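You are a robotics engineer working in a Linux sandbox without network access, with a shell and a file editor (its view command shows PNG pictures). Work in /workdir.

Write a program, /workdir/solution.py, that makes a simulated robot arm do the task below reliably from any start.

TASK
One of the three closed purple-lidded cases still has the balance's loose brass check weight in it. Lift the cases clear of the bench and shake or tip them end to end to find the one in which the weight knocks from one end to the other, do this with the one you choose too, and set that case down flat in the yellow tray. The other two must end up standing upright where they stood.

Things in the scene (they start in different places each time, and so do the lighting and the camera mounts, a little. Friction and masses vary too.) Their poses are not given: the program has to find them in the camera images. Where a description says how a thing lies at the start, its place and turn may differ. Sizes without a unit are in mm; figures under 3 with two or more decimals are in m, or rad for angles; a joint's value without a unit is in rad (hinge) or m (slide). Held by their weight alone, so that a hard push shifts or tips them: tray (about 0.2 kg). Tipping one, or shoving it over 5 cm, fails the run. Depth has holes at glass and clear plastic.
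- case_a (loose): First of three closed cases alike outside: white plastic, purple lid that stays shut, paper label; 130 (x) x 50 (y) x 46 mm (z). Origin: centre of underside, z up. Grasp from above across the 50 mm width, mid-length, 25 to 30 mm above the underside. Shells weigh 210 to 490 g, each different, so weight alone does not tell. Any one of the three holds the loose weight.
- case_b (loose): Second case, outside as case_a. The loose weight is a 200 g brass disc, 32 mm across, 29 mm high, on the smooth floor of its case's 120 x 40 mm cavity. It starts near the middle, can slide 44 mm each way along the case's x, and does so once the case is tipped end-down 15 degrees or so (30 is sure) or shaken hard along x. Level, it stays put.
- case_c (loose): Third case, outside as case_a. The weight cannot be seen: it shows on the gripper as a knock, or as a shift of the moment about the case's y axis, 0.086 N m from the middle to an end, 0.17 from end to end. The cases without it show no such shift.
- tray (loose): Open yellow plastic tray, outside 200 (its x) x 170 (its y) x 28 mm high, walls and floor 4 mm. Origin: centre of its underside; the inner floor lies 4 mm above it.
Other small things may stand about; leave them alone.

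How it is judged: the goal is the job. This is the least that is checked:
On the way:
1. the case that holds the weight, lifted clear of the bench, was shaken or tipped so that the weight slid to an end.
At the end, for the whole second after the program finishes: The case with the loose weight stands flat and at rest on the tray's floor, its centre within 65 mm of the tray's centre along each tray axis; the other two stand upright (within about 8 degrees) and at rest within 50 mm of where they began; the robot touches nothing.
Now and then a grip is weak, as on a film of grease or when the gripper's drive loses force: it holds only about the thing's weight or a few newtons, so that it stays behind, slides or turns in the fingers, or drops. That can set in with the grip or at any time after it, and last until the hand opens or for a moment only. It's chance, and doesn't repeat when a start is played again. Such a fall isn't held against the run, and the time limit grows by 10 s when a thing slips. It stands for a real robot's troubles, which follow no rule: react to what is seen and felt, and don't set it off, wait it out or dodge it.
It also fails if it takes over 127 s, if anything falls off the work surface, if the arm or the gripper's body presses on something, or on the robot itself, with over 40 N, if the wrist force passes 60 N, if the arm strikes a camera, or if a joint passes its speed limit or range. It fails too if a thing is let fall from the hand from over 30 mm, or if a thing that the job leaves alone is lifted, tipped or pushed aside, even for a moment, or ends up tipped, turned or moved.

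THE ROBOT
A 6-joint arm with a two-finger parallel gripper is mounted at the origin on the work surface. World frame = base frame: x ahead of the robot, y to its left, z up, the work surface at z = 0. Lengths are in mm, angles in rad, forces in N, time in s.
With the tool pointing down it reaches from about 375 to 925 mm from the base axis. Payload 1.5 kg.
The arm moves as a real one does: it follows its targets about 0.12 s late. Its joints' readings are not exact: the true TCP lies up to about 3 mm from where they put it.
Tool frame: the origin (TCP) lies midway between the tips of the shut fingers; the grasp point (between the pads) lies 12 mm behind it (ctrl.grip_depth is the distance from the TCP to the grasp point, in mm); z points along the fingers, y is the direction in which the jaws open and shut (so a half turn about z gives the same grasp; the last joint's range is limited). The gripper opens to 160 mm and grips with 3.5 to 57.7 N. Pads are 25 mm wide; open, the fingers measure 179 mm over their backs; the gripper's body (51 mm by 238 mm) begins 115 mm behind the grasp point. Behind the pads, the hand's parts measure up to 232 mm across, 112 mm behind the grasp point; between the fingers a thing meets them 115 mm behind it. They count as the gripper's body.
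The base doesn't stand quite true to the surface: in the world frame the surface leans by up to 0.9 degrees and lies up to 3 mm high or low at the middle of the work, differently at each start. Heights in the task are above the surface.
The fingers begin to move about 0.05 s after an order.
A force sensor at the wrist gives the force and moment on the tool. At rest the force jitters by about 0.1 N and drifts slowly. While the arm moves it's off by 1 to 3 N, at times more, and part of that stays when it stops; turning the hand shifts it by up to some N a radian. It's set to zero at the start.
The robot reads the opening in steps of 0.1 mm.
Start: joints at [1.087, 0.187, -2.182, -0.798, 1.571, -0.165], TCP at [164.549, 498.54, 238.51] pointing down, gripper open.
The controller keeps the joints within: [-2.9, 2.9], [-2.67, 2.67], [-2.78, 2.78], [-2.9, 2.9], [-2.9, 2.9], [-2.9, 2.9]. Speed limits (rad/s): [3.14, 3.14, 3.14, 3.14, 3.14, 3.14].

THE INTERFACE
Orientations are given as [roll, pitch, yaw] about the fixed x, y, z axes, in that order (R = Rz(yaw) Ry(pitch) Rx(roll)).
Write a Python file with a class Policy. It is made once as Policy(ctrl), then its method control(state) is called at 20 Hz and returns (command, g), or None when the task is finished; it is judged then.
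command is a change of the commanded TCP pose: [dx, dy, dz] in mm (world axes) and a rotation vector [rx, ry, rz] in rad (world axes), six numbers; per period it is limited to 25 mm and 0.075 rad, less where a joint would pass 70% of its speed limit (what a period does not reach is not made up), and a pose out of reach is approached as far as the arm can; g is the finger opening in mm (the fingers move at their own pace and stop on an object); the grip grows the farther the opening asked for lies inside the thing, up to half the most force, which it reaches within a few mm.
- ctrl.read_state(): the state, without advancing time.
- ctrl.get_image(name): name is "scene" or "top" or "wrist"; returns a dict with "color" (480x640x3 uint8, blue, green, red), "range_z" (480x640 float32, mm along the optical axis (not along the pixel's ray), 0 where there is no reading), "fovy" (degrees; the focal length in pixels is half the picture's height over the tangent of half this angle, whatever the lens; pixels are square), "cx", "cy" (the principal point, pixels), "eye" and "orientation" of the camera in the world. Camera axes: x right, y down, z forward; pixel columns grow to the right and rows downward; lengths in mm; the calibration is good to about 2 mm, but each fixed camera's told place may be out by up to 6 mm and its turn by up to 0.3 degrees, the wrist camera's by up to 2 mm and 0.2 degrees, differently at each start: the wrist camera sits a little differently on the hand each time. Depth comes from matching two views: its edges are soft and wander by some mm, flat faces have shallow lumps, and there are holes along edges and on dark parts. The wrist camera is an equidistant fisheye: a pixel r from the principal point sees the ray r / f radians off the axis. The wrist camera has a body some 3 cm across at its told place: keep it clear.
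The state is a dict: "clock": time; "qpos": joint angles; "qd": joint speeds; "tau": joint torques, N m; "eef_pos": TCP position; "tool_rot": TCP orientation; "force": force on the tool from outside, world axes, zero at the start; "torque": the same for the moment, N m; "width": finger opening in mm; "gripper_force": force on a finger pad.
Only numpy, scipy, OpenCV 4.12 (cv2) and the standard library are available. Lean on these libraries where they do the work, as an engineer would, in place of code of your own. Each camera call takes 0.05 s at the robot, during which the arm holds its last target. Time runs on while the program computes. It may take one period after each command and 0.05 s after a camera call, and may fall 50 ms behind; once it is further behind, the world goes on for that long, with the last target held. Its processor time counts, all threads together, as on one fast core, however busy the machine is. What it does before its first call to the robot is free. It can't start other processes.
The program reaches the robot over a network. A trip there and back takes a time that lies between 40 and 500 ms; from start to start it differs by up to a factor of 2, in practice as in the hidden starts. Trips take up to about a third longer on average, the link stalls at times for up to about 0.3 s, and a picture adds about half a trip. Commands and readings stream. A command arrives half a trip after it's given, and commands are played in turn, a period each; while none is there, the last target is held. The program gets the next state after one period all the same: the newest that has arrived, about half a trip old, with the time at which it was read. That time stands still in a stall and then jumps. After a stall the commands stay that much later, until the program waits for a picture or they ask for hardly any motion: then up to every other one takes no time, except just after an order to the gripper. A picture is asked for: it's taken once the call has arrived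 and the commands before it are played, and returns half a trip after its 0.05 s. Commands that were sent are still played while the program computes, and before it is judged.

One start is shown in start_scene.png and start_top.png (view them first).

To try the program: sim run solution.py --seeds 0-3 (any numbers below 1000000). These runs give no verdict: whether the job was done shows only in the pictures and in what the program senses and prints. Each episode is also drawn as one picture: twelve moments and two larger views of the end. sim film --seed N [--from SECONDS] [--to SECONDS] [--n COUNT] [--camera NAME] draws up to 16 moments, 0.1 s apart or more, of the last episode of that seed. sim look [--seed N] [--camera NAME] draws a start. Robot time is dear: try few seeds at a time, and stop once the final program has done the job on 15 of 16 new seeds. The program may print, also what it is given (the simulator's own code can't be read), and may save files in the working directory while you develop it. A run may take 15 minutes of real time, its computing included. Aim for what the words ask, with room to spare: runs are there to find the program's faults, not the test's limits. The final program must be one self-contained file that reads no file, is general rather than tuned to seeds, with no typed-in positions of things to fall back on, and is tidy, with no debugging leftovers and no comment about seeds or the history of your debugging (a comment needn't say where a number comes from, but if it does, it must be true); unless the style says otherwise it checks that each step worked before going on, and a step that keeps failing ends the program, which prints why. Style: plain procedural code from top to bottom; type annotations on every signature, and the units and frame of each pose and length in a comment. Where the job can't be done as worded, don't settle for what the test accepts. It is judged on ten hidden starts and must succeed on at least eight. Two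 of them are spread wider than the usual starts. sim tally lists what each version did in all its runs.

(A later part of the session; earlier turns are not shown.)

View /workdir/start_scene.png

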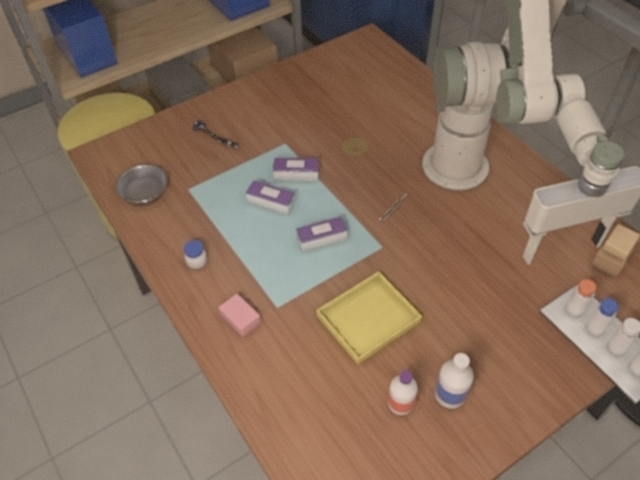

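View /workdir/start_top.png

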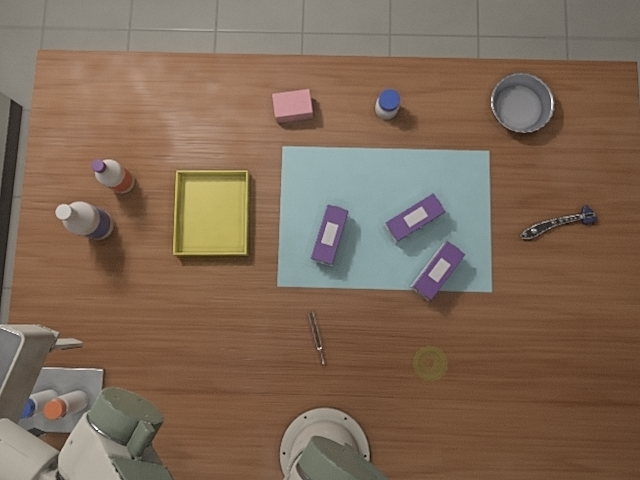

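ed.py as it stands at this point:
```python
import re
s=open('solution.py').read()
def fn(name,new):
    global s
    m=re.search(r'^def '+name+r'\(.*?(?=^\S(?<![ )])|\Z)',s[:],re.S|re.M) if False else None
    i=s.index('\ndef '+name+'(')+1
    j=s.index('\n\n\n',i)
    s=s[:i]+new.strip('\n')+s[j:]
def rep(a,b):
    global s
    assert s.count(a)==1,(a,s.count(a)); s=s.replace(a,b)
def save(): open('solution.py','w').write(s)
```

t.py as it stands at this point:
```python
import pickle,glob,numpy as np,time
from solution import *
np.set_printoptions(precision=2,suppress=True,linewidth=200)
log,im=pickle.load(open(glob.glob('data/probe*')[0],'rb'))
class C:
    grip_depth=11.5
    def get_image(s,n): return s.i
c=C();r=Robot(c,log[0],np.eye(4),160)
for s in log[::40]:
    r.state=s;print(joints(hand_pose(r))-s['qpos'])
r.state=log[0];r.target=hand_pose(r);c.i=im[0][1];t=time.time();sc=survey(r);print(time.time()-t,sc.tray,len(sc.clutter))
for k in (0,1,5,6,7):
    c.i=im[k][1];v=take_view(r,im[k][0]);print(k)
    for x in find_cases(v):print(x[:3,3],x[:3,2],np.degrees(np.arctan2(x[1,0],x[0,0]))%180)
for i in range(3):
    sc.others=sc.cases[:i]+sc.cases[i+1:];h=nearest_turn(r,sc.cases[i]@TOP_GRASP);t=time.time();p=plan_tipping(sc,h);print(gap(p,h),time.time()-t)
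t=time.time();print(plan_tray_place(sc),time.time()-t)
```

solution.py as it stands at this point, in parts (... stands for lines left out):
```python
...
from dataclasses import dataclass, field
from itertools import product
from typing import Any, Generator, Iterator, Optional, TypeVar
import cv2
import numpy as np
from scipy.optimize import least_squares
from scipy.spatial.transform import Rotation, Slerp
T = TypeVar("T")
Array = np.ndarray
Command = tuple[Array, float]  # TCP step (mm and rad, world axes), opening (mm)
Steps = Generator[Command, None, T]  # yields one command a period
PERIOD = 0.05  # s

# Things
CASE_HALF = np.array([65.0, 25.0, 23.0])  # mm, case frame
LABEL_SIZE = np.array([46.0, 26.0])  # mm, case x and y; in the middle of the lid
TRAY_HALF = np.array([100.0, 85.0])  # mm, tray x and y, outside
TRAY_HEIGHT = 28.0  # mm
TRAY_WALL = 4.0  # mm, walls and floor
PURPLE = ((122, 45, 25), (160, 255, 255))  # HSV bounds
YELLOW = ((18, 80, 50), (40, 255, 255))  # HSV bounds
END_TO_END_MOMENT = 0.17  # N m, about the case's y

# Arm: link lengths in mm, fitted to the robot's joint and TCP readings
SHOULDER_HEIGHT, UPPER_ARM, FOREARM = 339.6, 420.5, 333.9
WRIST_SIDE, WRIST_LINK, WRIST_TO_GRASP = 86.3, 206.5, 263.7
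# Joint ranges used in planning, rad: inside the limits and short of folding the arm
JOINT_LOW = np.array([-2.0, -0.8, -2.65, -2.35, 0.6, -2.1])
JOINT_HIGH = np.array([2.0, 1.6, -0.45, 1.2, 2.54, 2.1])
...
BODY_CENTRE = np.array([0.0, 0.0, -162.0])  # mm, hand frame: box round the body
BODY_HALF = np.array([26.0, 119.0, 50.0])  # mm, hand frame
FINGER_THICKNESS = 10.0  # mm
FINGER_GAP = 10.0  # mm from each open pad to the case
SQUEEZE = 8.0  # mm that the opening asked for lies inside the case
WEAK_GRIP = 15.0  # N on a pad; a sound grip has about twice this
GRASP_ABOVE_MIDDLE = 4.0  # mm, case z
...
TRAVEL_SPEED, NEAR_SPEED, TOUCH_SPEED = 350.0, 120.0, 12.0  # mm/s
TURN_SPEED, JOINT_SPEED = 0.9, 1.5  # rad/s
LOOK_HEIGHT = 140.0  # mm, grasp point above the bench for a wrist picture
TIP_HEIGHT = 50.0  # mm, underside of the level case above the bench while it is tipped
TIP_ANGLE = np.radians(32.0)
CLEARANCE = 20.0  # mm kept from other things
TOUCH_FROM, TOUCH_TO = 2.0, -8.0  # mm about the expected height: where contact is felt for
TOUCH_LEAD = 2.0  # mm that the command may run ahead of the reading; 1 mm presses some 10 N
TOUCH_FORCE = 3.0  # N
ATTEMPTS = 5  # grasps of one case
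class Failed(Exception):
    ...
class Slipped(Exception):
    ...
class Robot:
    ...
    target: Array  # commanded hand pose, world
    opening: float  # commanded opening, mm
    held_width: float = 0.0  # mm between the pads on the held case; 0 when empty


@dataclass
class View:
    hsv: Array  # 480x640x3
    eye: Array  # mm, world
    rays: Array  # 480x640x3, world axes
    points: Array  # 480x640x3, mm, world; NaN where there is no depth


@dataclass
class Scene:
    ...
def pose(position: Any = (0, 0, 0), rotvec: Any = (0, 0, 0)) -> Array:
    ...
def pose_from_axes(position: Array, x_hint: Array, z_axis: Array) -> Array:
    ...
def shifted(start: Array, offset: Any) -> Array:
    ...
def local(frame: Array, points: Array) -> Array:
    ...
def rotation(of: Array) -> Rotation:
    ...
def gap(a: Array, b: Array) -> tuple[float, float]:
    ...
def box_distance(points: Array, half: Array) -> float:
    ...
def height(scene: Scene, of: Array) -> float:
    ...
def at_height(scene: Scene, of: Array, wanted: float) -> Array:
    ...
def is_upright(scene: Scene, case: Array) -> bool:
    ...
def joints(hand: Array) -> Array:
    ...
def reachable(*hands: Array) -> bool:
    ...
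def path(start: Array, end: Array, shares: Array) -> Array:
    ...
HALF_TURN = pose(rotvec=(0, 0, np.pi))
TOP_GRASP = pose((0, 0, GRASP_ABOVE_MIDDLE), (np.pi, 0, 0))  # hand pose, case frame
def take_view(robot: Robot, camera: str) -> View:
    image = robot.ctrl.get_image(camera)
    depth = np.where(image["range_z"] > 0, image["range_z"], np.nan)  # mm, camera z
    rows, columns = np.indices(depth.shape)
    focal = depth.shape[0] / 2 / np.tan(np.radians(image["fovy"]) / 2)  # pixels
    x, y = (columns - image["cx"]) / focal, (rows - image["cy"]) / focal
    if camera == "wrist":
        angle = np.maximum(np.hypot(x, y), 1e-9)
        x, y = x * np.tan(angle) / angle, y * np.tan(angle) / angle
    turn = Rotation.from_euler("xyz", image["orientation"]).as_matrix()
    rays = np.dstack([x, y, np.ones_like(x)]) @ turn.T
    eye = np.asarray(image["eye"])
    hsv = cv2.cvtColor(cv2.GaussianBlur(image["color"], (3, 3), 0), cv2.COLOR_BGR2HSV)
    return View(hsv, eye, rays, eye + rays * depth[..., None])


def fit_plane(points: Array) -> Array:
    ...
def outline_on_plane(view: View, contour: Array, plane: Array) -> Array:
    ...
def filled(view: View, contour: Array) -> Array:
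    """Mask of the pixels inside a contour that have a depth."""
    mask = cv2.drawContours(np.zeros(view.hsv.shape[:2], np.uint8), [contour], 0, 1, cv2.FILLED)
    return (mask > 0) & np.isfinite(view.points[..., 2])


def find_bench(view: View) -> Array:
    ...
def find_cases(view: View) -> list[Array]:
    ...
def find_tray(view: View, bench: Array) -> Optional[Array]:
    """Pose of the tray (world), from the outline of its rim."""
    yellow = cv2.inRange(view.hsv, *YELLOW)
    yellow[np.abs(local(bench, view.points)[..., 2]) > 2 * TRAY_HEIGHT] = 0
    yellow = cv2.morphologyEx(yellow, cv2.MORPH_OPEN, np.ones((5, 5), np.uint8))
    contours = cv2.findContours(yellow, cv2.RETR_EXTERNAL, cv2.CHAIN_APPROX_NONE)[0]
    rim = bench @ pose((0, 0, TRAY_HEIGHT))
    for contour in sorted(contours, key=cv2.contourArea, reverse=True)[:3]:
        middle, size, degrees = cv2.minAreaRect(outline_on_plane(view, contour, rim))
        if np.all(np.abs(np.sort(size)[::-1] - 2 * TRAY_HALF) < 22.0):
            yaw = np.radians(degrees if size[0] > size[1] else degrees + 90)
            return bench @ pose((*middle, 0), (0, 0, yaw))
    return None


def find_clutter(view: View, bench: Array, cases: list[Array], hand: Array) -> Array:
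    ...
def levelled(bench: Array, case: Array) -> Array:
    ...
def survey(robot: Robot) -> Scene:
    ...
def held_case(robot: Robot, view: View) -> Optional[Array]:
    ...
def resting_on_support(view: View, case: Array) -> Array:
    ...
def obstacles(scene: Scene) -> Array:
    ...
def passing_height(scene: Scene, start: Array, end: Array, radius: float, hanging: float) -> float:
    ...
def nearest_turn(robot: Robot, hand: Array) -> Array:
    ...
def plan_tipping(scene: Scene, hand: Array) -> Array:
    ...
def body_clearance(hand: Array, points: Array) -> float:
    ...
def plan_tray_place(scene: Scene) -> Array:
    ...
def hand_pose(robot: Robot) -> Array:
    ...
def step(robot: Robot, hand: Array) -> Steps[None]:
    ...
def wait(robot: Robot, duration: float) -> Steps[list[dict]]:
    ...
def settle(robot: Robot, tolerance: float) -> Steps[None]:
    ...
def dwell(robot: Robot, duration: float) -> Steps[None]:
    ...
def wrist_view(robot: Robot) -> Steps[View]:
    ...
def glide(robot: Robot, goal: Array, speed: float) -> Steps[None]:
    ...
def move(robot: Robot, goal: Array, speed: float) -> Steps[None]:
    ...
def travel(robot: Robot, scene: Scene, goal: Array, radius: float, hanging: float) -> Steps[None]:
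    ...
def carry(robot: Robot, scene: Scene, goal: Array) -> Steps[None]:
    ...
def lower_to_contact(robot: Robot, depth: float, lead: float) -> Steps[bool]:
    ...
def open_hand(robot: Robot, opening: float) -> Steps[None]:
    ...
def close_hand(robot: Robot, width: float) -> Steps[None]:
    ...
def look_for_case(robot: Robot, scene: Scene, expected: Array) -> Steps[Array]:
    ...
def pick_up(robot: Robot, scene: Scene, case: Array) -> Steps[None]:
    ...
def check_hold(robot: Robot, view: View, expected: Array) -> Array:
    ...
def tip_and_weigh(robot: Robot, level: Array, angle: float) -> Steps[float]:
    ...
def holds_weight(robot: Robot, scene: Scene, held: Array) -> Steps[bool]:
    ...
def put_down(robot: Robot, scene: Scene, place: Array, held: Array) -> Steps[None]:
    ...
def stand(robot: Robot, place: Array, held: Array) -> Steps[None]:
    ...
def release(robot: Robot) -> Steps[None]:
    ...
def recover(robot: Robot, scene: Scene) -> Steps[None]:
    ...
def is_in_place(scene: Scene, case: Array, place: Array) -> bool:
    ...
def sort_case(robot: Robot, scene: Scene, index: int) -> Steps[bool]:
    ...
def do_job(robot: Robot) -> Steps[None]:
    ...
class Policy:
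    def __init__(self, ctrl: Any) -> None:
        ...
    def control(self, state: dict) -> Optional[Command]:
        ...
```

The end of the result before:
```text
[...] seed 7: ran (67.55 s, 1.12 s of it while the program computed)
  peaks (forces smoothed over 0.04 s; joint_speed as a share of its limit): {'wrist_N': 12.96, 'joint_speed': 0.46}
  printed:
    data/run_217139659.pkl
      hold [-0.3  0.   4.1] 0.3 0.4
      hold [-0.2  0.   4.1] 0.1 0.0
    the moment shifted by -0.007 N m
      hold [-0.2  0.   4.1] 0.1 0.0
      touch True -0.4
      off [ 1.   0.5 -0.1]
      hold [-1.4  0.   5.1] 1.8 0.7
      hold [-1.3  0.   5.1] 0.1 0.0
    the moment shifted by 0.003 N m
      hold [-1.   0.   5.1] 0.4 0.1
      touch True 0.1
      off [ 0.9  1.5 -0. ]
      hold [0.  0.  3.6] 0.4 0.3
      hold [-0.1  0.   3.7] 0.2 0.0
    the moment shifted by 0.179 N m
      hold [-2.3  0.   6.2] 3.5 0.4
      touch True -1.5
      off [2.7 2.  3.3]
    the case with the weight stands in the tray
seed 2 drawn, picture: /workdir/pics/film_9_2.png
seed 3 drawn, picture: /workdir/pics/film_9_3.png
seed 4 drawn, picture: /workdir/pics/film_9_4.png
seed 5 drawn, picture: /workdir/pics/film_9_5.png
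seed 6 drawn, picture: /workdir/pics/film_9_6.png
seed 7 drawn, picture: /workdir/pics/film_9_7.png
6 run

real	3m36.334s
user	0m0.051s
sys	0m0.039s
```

```bash
cd /workdir; sed -i "s/run_{int(_t.time()\*1000)%10\*\*9}/run_{int(abs(c.read_state()[\"torque\"][0])*1e9)}_{int(_t.time())%10000}/" harness.txt; cat > v.py <<'E'
import pickle,sys,numpy as np,cv2
from solution import *
np.set_printoptions(precision=2,suppress=True,linewidth=200)
class C:
    grip_depth=11.5
    def get_image(s,n): return s.i
c=C();rows=[]
for a in sys.argv[1:]:
    f,ks=a.split(':');log,im=pickle.load(open(f,'rb'));print([(k,round(x[2]['clock'],1)) for k,x in enumerate(im)])
    for k in map(int,ks.split(',')):
        n,i,st=im[k];c.i=i;r=Robot(c,st,np.eye(4),0);v=take_view(r,n)
        print(k,[(np.linalg.inv(hand_pose(r))@x)[:3,3] for x in find_cases(v)])
        m=cv2.inRange(v.hsv,*PURPLE);d=i['range_z'];col=cv2.applyColorMap(np.clip((d-100)/250*255,0,255).astype('u1'),cv2.COLORMAP_TURBO);col[d==0]=0
        rows.append(np.hstack([i['color'],cv2.cvtColor(m,cv2.COLOR_GRAY2BGR),col]))
cv2.imwrite('m.png',np.vstack(rows))
E
python3 v.py data/run_217033434.pkl:2,3 data/run_217139114.pkl:-3,-2
```

View /workdir/m.png

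```text
[(0, 0.6), (1, 5.5), (2, 10.0), (3, 20.1), (4, 21.1), (5, 30.3), (6, 34.9), (7, 35.9), (8, 48.8), (9, 53.1), (10, 54.0), (11, 67.4), (12, 71.8), (13, 72.7), (14, 85.6), (15, 90.0), (16, 91.0), (17, 104.1)]
2 [array([-0.61, -0.2 ,  3.23]), array([ 72.71, 135.37,  52.04])]
3 []
[(0, 0.5), (1, 4.5), (2, 8.8), (3, 17.6), (4, 18.6), (5, 23.9), (6, 27.1), (7, 31.5), (8, 40.1), (9, 44.0), (10, 45.0), (11, 55.9)]
-3 []
-2 []
```

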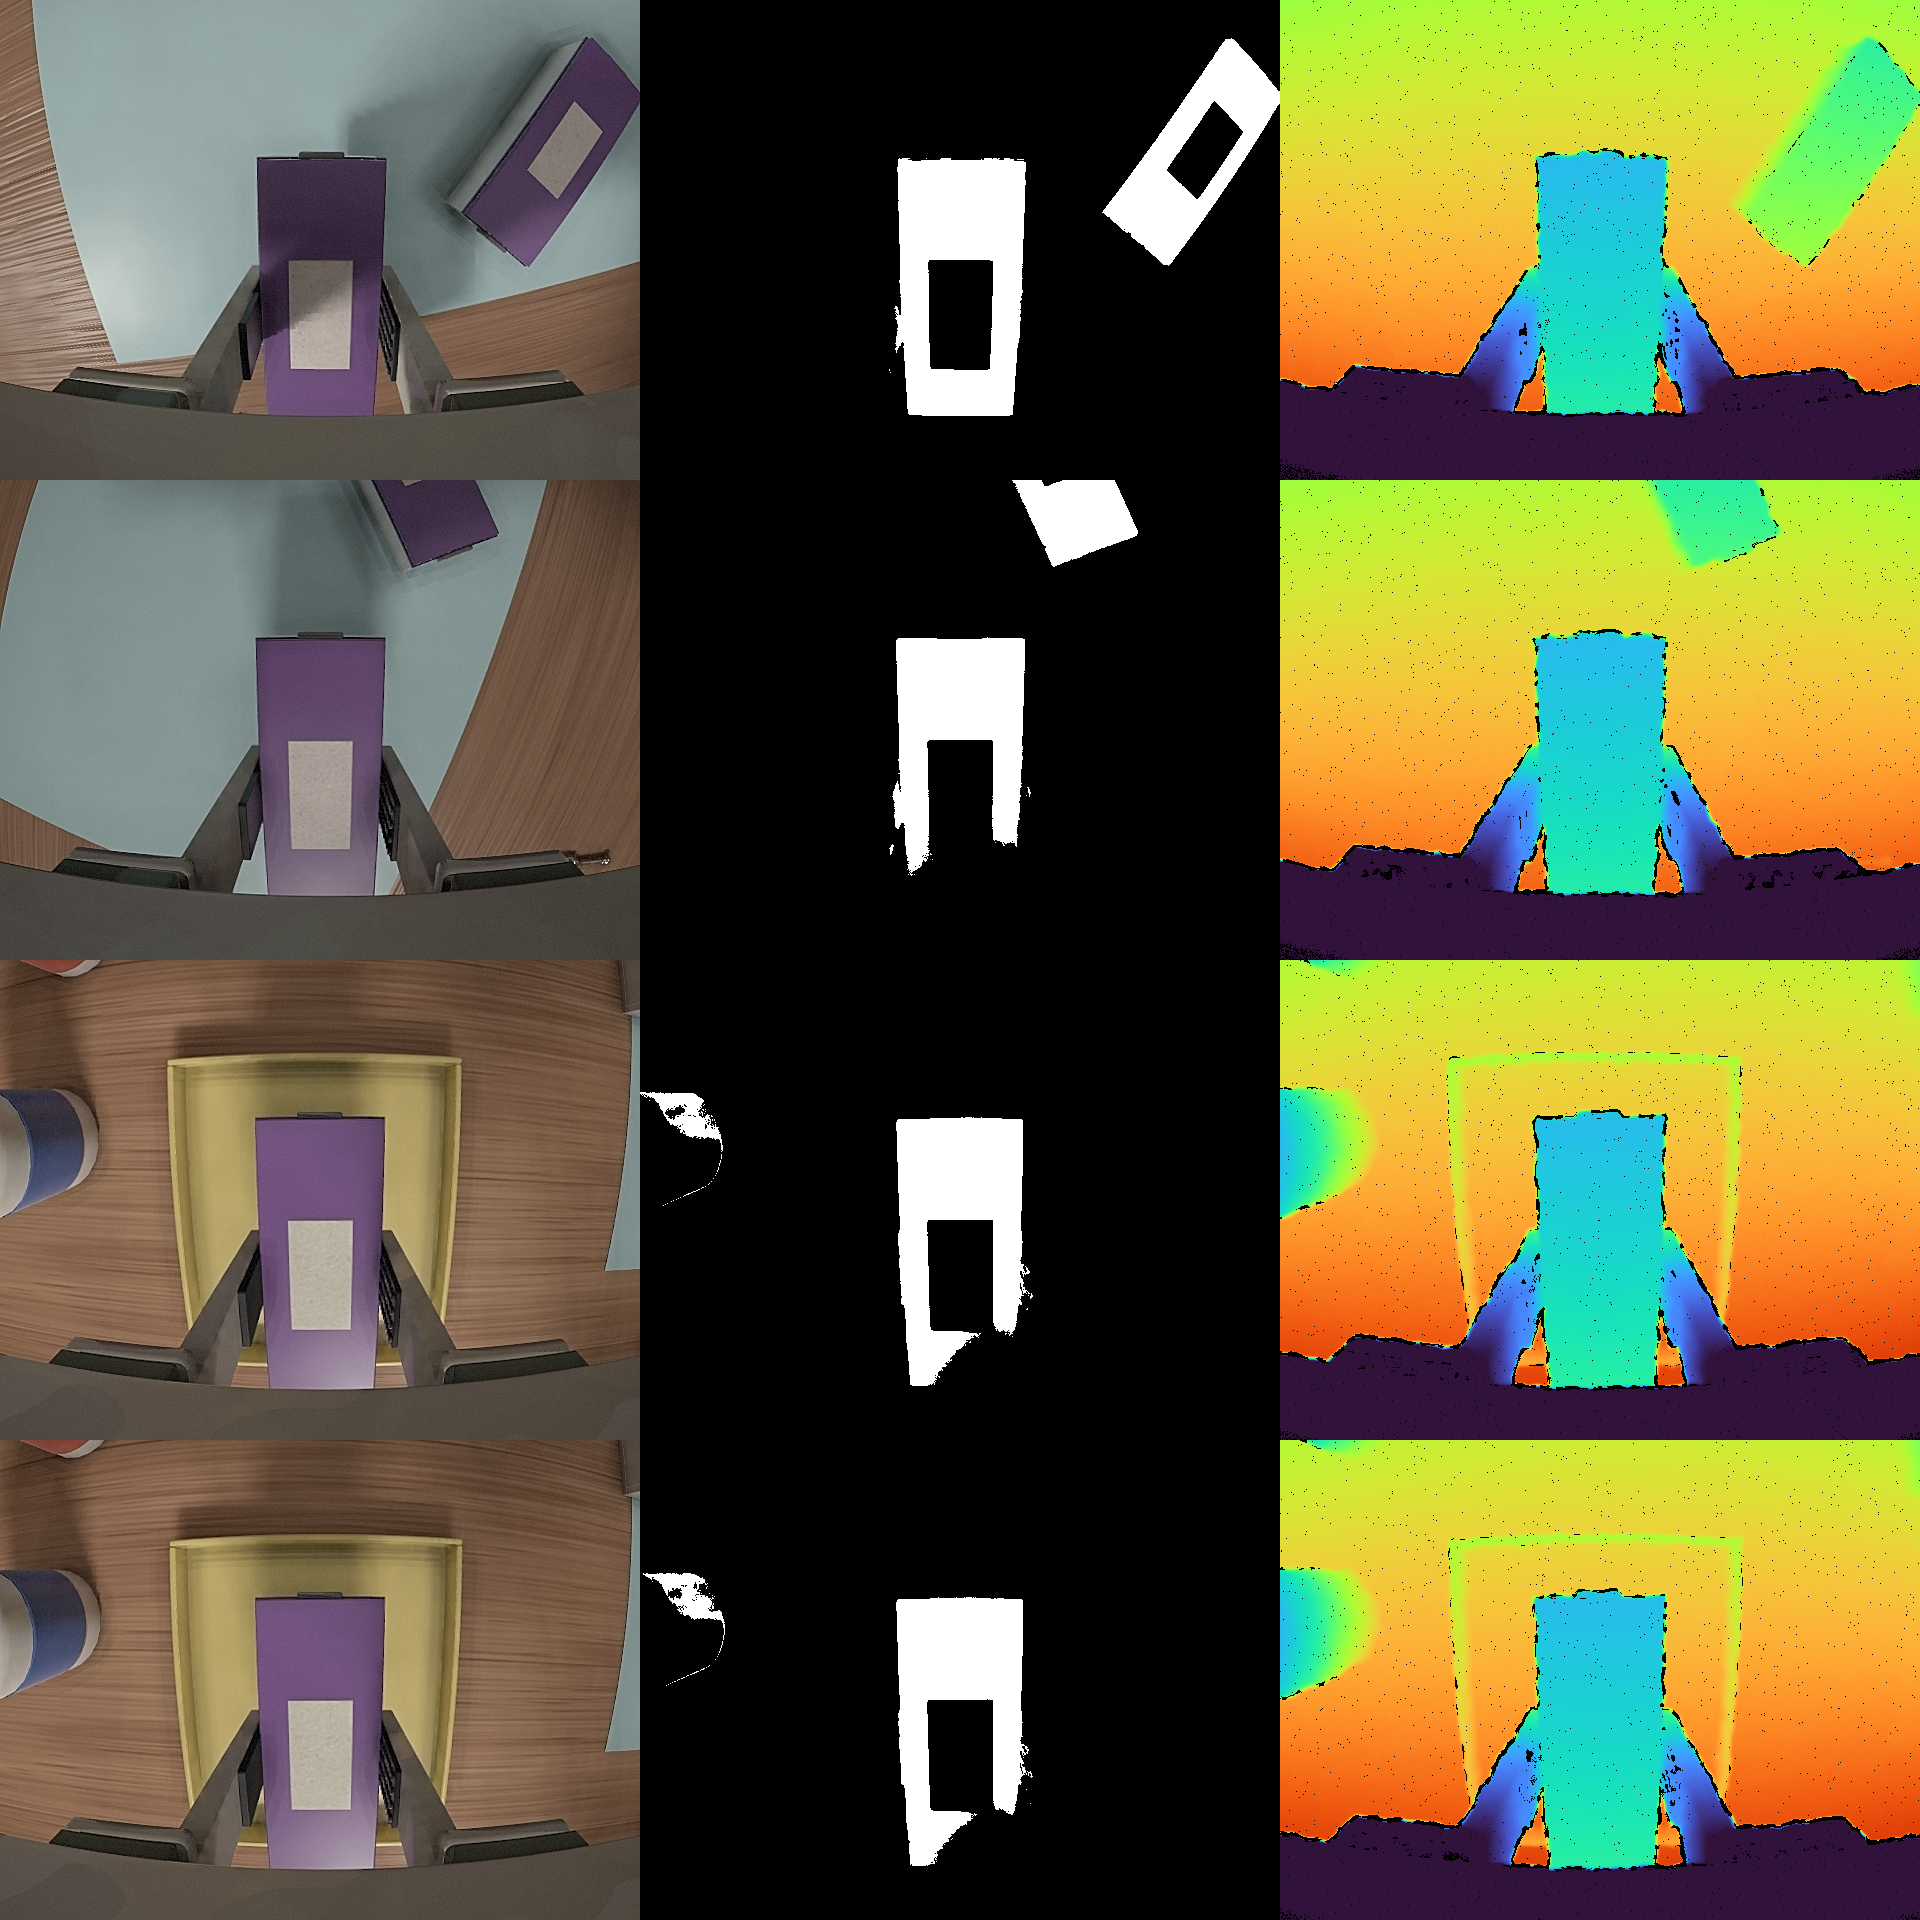

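```bash
cd /workdir; cat > a.py <<'E'
import pickle,glob,numpy as np,cv2
np.set_printoptions(precision=1,suppress=True,linewidth=200)
ims=[]
for f,k in(('data/run_217033434.pkl',2),('data/run_217033434.pkl',3),('data/run_217139114.pkl',-3),('data/run_217139659.pkl',2),('data/run_216805558.pkl',2)):
    c=pickle.load(open(f,'rb'))[1][k][1]['color'];ims.append(c);b=cv2.GaussianBlur(c,(5,5),0);lab=cv2.cvtColor(b,cv2.COLOR_BGR2Lab).astype(int)-[0,128,128]
    print(f,[(r,b[r,335].tolist(),lab[r,335,1:].tolist()) for r in(180,240,300,350,380,400)])
ims+=[cv2.imread(f'pics/look_{i}.png') for i in(1,6,9,13)]
out=[]
for c in ims:
    lab=cv2.cvtColor(cv2.GaussianBlur(c,(3,3),0),cv2.COLOR_BGR2Lab).astype(float)-128
    out.append(np.clip((lab[...,1]-lab[...,2])*5,0,255).astype('u1'))
cv2.imwrite('m.png',np.vstack([np.hstack(out[i:i+3]) for i in(0,3,6)]))
E
python3 a.py
```

View /workdir/m.png

```text
data/run_217033434.pkl [(180, [69, 45, 62], [13, -12]), (240, [56, 33, 50], [13, -12]), (300, [122, 129, 138], [2, 5]), (350, [161, 169, 180], [3, 5]), (380, [122, 80, 110], [21, -19]), (400, [119, 77, 107], [21, -19])]
data/run_217033434.pkl [(180, [105, 70, 95], [18, -16]), (240, [107, 73, 97], [17, -16]), (300, [150, 157, 167], [2, 5]), (350, [142, 150, 159], [2, 5]), (380, [125, 107, 122], [9, -8]), (400, [133, 119, 133], [8, -6])]
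data/run_217139114.pkl [(180, [123, 81, 110], [20, -19]), (240, [128, 85, 115], [21, -19]), (300, [159, 174, 180], [0, 8]), (350, [160, 174, 181], [0, 8]), (380, [147, 122, 142], [13, -11]), (400, [157, 134, 154], [12, -9])]
data/run_217139659.pkl [(180, [97, 62, 87], [18, -17]), (240, [93, 57, 82], [19, -17]), (300, [134, 138, 144], [1, 3]), (350, [139, 143, 149], [2, 3]), (380, [89, 55, 79], [18, -16]), (400, [89, 54, 78], [18, -17])]
data/run_216805558.pkl [(180, [85, 62, 79], [12, -11]), (240, [90, 61, 82], [15, -14]), (300, [171, 178, 185], [1, 4]), (350, [173, 181, 188], [1, 5]), (380, [133, 90, 120], [21, -19]), (400, [131, 88, 119], [21, -19])]
```

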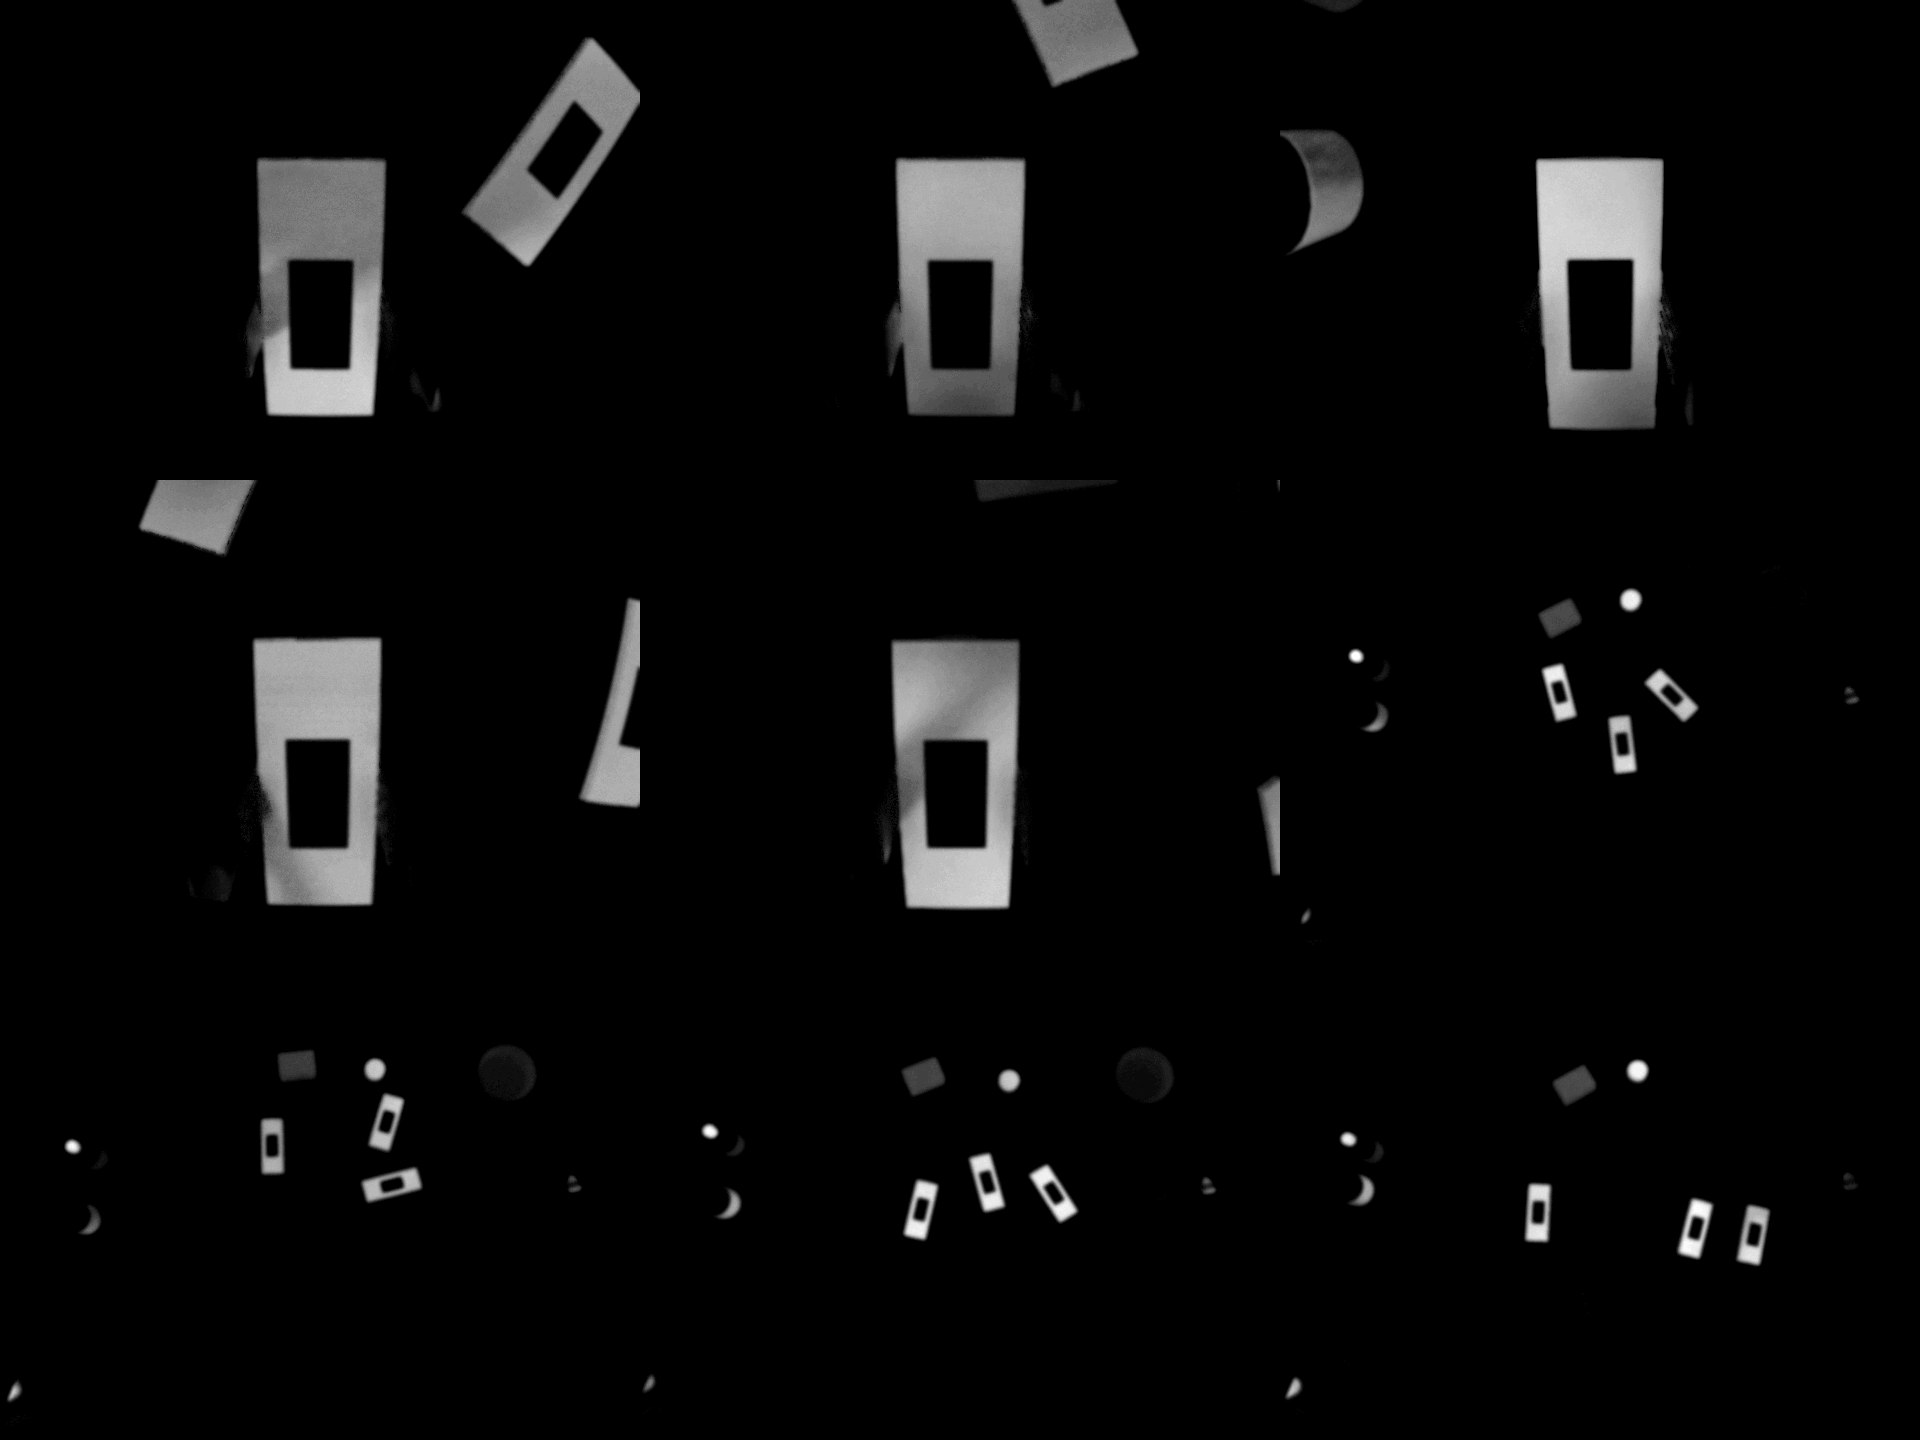

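```bash
cd /workdir; cat > e2.py <<'E'
from ed import fn,rep,save
rep('''PURPLE = ((122, 45, 25), (160, 255, 255))  # HSV bounds
''','''PURPLE_LEVELS = (16, 9, 4, 0)  # Lab a - b that parts lid from label; the lower ones in glare
''')
rep('''    hsv: Array  # 480x640x3
''','''    color: Array  # 480x640x3, BGR
''')
rep('''    hsv = cv2.cvtColor(cv2.GaussianBlur(image["color"], (3, 3), 0), cv2.COLOR_BGR2HSV)
    return View(hsv, eye,''','''    return View(cv2.GaussianBlur(image["color"], (3, 3), 0), eye,''')
rep("view.hsv.shape[:2]","view.color.shape[:2]")
rep("cv2.inRange(view.hsv, *YELLOW)","cv2.inRange(cv2.cvtColor(view.color, cv2.COLOR_BGR2HSV), *YELLOW)")
fn('find_cases','''
def case_under_label(view: View, label: Array, lid_outline: Array) -> Optional[Array]:
    """Pose (world) of the case with this label and lid (pixel contours), if they fit one."""
    on_label = view.points[filled(view, label)]
    if len(on_label) < 20:
        return None
    on_lid = view.points[filled(view, cv2.convexHull(lid_outline))]
    near = np.linalg.norm(on_lid - np.median(on_label, axis=0), axis=1) < CASE_HALF[0] - 10
    if near.sum() < 20:
        return None
    lid = fit_plane(on_lid[near])
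    if local(lid, view.eye)[2] < 0:
        lid = lid @ pose(rotvec=(np.pi, 0, 0))
    m = cv2.moments(outline_on_plane(view, label, lid))
    if m["m00"] == 0:
        return None
    spread = np.array([[m["mu20"], m["mu11"]], [m["mu11"], m["mu02"]]]) / m["m00"]
    variances, axes = np.linalg.eigh(spread)
    size = np.sqrt(12 * np.abs(variances[::-1]))  # mm, of a rectangle with this spread
    if np.any(np.abs(size - LABEL_SIZE) > 8.0):
        return None
    middle = (m["m10"] / m["m00"], m["m01"] / m["m00"], -CASE_HALF[2])  # mm, lid's plane
    return lid @ pose(middle, (0, 0, np.arctan2(axes[1, 1], axes[0, 1])))


def find_cases(view: View) -> list[Array]:
    """Poses (world) of the cases whose labels show, each as a hole in a purple lid."""
    lab = cv2.cvtColor(view.color, cv2.COLOR_BGR2Lab).astype(int)
    cases: list[Array] = []
    for level in PURPLE_LEVELS:
        purple = (lab[..., 1] - lab[..., 2] > level).astype(np.uint8)
        contours, tree = cv2.findContours(purple, cv2.RETR_CCOMP, cv2.CHAIN_APPROX_NONE)
        for index, label in enumerate(contours):
            parent = tree[0, index, 3]
            if parent < 0 or cv2.contourArea(label) < 60:
                continue
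            case = case_under_label(view, label, contours[parent])
            if case is not None and all(gap(case, known)[0] > 30.0 for known in cases):
                cases.append(case)
    return cases
''')
save()
E
python3 e2.py; cat > t.py <<'E'
import pickle,glob,numpy as np,time
import solution
from solution import *
np.set_printoptions(precision=1,suppress=True,linewidth=200)
class C:
    grip_depth=11.5
    def get_image(s,n): return s.i
c=C()
oe=np.linalg.eigh
sz=[]
def e(m): r=oe(m); sz.append(np.sqrt(12*abs(r[0][::-1]))); return r
np.linalg.eigh=e
for f in glob.glob('data/run*'):
    log,im=pickle.load(open(f,'rb'));print(f)
    for n,i,st in im[:8]+im[-3:]:
        c.i=i;r=Robot(c,st,np.eye(4),0);t=time.time();v=take_view(r,n);sz.clear();cs=find_cases(v);h=held_case(r,v) if st['width']<55 else 0
        b=find_bench(v)
        print(n,len(cs),'MISS' if h is None else '',sz[:4],[round(local(b,x[:3,3])[2],1) for x in cs],b[:3,2]*1000,round(local(b,np.array([550,0,0]))[2],1))
E
python3 t.py | sed 's/np.float64//g;s/array//g'
```

```text
data/run_216805558.pkl
top 3  [([50.7, 28.1]), ([50.1, 28.4]), ([49.2, 26.9]), ([46.7, 24.4])] [(22.7), (21.7), (22.3)] [ 15.7  -3.1 999.9] 0.8
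wrist 2  [([52.5, 28.3]), ([50.7, 27.3]), ([50.1, 26.2]), ([49.6, 26. ])] [(21.9), (21.8)] [ 19.6  -4.5 999.8] 1.2
wrist 1  [([50.8, 26.7]), ([49.7, 25.9]), ([48.9, 25.2]), ([5.9, 2.6])] [(70.8)] [ 23.5  -3.7 999.7] 0.9
wrist 1  [([50.6, 26.9]), ([49.6, 25.9]), ([48.7, 25.2]), ([5.2, 4. ])] [(73.4)] [ 15.3  -6.4 999.9] 1.9
wrist 1  [([50.8, 26.7]), ([49.8, 25.9]), ([48.9, 25.1]), ([48.1, 24.3])] [(71.3)] [ 21.7  -3.6 999.8] 1.1
wrist 2  [([52.3, 28.3]), ([50.5, 27.2]), ([49.9, 26.3]), ([49.2, 26. ])] [(21.9), (21.9)] [ 20.2  -4.2 999.8] 1.2
wrist 3  [([50.7, 27.5]), ([51.8, 28.5]), ([50.7, 27.1]), ([49.7, 26.2])] [(22.2), (21.9), (21.9)] [ 11.   -3.3 999.9] 0.6
wrist 2  [([51.2, 27. ]), ([51.4, 28.3]), ([50.1, 26. ]), ([50.2, 26.6])] [(71.3), (21.8)] [ 11.7  -2.7 999.9] 0.6
wrist 2  [([51.3, 27.4]), ([50.7, 27.3]), ([49.8, 26.1]), ([49.9, 26.3])] [(21.7), (71.9)] [ 16.6  -2.9 999.9] 0.5
wrist 1  [([51. , 26.9]), ([49.9, 26.1]), ([49.1, 25.3]), ([18.4,  8.9])] [(78.5)] [ 16.4  -2.6 999.9] 2.8
wrist 2  [([50.8, 27.4]), ([51. , 27.8]), ([49.8, 26. ]), ([49.5, 25.9])] [(26.4), (22.0)] [ 16.6  -2.  999.9] 2.5
data/run_217033434.pkl
top 3  [([47.9, 25.5]), ([48.2, 25.9]), ([47.8, 26.3]), ([44.5, 21.7])] [(23.8), (23.1), (22.9)] [  1.6 -14.2 999.9] 1.3
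wrist 2  [([51. , 27.2]), ([52. , 28.1]), ([49.8, 25.9]), ([50.3, 26.4])] [(22.5), (22.2)] [ -2.8 -15.6 999.9] 3.3
wrist 2  [([51.1, 26.9]), ([51.4, 27.6]), ([50.1, 26.1]), ([50.2, 26.3])] [(71.4), (22.1)] [ -2.2 -15.2 999.9] 3.1
wrist 1  [([52.1, 27.1]), ([50.6, 26.2]), ([49.4, 25.4]), ([48.5, 24.5])] [(72.0)] [ -3.3 -15.2 999.9] 3.3
wrist 1  [([52.2, 27.1]), ([50.6, 26.2]), ([49.5, 25.4]), ([48.5, 24.5])] [(72.0)] [ -3.  -15.9 999.9] 3.3
wrist 1  [([50.8, 27.4]), ([49.5, 26.2]), ([49.2, 24.9]), ([47.5, 23.5])] [(22.5)] [ -2.  -15.8 999.9] 3.6
wrist 1  [([51.7, 27.1]), ([50.4, 26.2]), ([49.5, 25.4]), ([48.5, 24.6])] [(72.2)] [ -3.  -15.4 999.9] 3.3
wrist 1  [([51.8, 27.1]), ([50.5, 26.2]), ([49.6, 25.4]), ([48.6, 24.5])] [(72.2)] [ -3.4 -15.1 999.9] 3.3
wrist 1  [([51.8, 27.2]), ([50.4, 26.2]), ([49.6, 25.4]), ([48.7, 24.5])] [(71.9)] [ -3.1 -15.3 999.9] 3.3
wrist 1  [([51.9, 27.2]), ([50.4, 26.2]), ([49.6, 25.5]), ([48.6, 24.5])] [(72.1)] [ -3.  -15.3 999.9] 3.3
wrist 1  [([51.1, 27.1]), ([49.8, 25.9]), ([49.2, 24.9]), ([47.6, 23.5])] [(22.5)] [ -2.2 -15.1 999.9] 3.6
data/run_217139659.pkl
top 3  [([48.4, 26.3]), ([48.8, 26.7]), ([49.6, 26.7]), ([45. , 23.1])] [(22.4), (22.7), (22.6)] [-11.3 -12.  999.9] 3.1
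wrist 2  [([50.9, 27. ]), ([51.1, 27.7]), ([49.5, 25.8]), ([49.8, 25.9])] [(22.1), (22.2)] [ -6.2 -16.6 999.8] -1.4
wrist 1  [([50.9, 26.8]), ([50.3, 25.9]), ([49.3, 25.2]), ([48.2, 24.2])] [(71.3)] [ -6.  -15.9 999.9] -1.4
wrist 2  [([50.8, 26.8]), ([51.4, 27.2]), ([50.1, 26. ]), ([50., 26.])] [(72.0), (21.7)] [ -7.6 -13.9 999.9] -1.2
wrist 1  [([50.9, 26.7]), ([50.2, 26. ]), ([49.4, 25.2]), ([48.2, 24.2])] [(71.6)] [ -5.7 -16.5 999.8] -1.5
wrist 2  [([51. , 27.1]), ([51.1, 27.6]), ([49.7, 26. ]), ([49.6, 25.9])] [(22.1), (22.3)] [ -6.9 -16.8 999.8] -1.4
wrist 1  [([50.5, 26.7]), ([49.3, 25.6]), ([48.6, 24.3]), ([21.4,  6.4])] [(22.3)] [ -1.7 -16.1 999.9] -1.1
wrist 1  [([51.2, 26.9]), ([50.1, 25.9]), ([49.5, 25.2]), ([48.1, 24.1])] [(71.7)] [ -1.5 -16.  999.9] -1.1
wrist 2  [([50.7, 26.7]), ([51. , 27.1]), ([50.1, 26. ]), ([49.7, 25.8])] [(71.4), (21.7)] [ -5.3 -17.4 999.8] -2.0
wrist 1  [([50.7, 26.6]), ([50.1, 25.9]), ([49.3, 25.2]), ([48. , 24.1])] [(70.2)] [ -1.9 -12.4 999.9] -0.5
wrist 1  [([50.8, 27. ]), ([49.5, 25.9]), ([48.8, 24.7]), ([47.1, 23. ])] [(26.3)] [ -2.4 -12.9 999.9] -0.4
data/run_217139114.pkl
top 3  [([52. , 29.7]), ([53.5, 30.2]), ([52.3, 29. ]), ([49., 26.])] [(21.7), (21.1), (24.3)] [ 10.7  -0.8 999.9] -4.0
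wrist 1  [([51.7, 27.5]), ([50.6, 26.8]), ([49.6, 25.9]), ([48.8, 24.7])] [(22.7)] [ 15.5  -6.  999.9] 0.4
wrist 1  [([51.7, 27.4]), ([50.9, 26.5]), ([50.3, 25.9]), ([49.4, 25.5])] [(72.6)] [ 15.3  -5.4 999.9] 0.0
wrist 1  [([51.7, 27.4]), ([50.9, 26.5]), ([50.3, 25.9]), ([49.4, 25.4])] [(72.8)] [ 15.6  -5.4 999.9] -0.0
wrist 1  [([51.7, 27.4]), ([50.9, 26.5]), ([50.3, 25.9]), ([49.4, 25.4])] [(72.8)] [ 15.3  -5.6 999.9] 0.0
wrist 1  [([51.4, 27.6]), ([50.7, 26.8]), ([49.5, 25.7]), ([48.9, 24.8])] [(22.7)] [ 15.3  -5.9 999.9] 0.4
wrist 2  [([51.4, 27.6]), ([52.1, 28.1]), ([50.7, 26.4]), ([50.7, 26.7])] [(22.6), (22.6)] [  8.2  -6.9 999.9] -0.7
wrist 2  [([51.5, 27.5]), ([52. , 27.9]), ([50.7, 26.8]), ([50.8, 26.7])] [(72.4), (22.5)] [  8.4  -6.3 999.9] -1.1
wrist 1  [([51.6, 27.1]), ([50.9, 26.4]), ([15.1,  4.3]), ([50.3, 26. ])] [(79.8)] [ 13.7  -7.  999.9] 1.9
wrist 1  [([51.5, 27.1]), ([51. , 26.4]), ([12.6,  3.6]), ([50.3, 26. ])] [(80.8)] [ 14.5  -6.9 999.9] 1.9
wrist 1  [([51.5, 27.2]), ([50.4, 26.5]), ([21.6,  8.4]), ([49.6, 25.5])] [(26.9)] [ 14.3  -6.5 999.9] 2.1
data/run_216805549.pkl
top 3  [([49.6, 27.1]), ([49.2, 27.1]), ([49.5, 26.4]), ([46. , 23.7])] [(22.7), (23.4), (21.2)] [   0.3   -9.8 1000. ] -1.7
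wrist 1  [([50.7, 27.1]), ([49.3, 25.9]), ([48.5, 24.7]), ([47. , 23.4])] [(22.5)] [  2.7 -13.8 999.9] -0.9
wrist 1  [([50.7, 26.7]), ([50.1, 25.9]), ([49.3, 25.3]), ([9.1, 3.4])] [(71.8)] [  2.9 -13.  999.9] -0.9
wrist 1  [([50.7, 26.7]), ([50. , 25.9]), ([49.3, 25.3]), ([5.5, 3. ])] [(73.1)] [  3.2 -13.5 999.9] -0.9
wrist 1  [([50.6, 26.7]), ([50. , 25.9]), ([49.3, 25.3]), ([48.4, 24.4])] [(73.1)] [  3.  -13.2 999.9] -0.9
wrist 1  [([50.4, 27. ]), ([49.2, 25.8]), ([49. , 24.7]), ([47.4, 23.4])] [(22.4)] [  2.3 -13.2 999.9] -0.9
wrist 2  [([51. , 27.6]), ([51.1, 27.3]), ([49.7, 26. ]), ([50. , 26.1])] [(22.1), (22.1)] [  3.7 -15.6 999.9] -3.2
wrist 1  [([50.8, 27.1]), ([50. , 26.2]), ([49.1, 25.4]), ([48.2, 24.6])] [(71.2)] [  4.7 -14.9 999.9] -3.2
wrist 2  [([50.8, 27.6]), ([50.8, 27. ]), ([49.8, 25.8]), ([50.1, 26.2])] [(21.8), (71.8)] [  4.8 -14.8 999.9] -3.1
wrist 1  [([50.7, 26.8]), ([49.9, 25.9]), ([49.2, 25.2]), ([48.5, 24.4])] [(77.2)] [  5.1 -13.6 999.9] 0.5
wrist 2  [([50.6, 26.5]), ([51. , 27.6]), ([49.4, 25.6]), ([49.6, 25.9])] [(26.5), (22.3)] [  4.8 -12.9 999.9] 0.2
```

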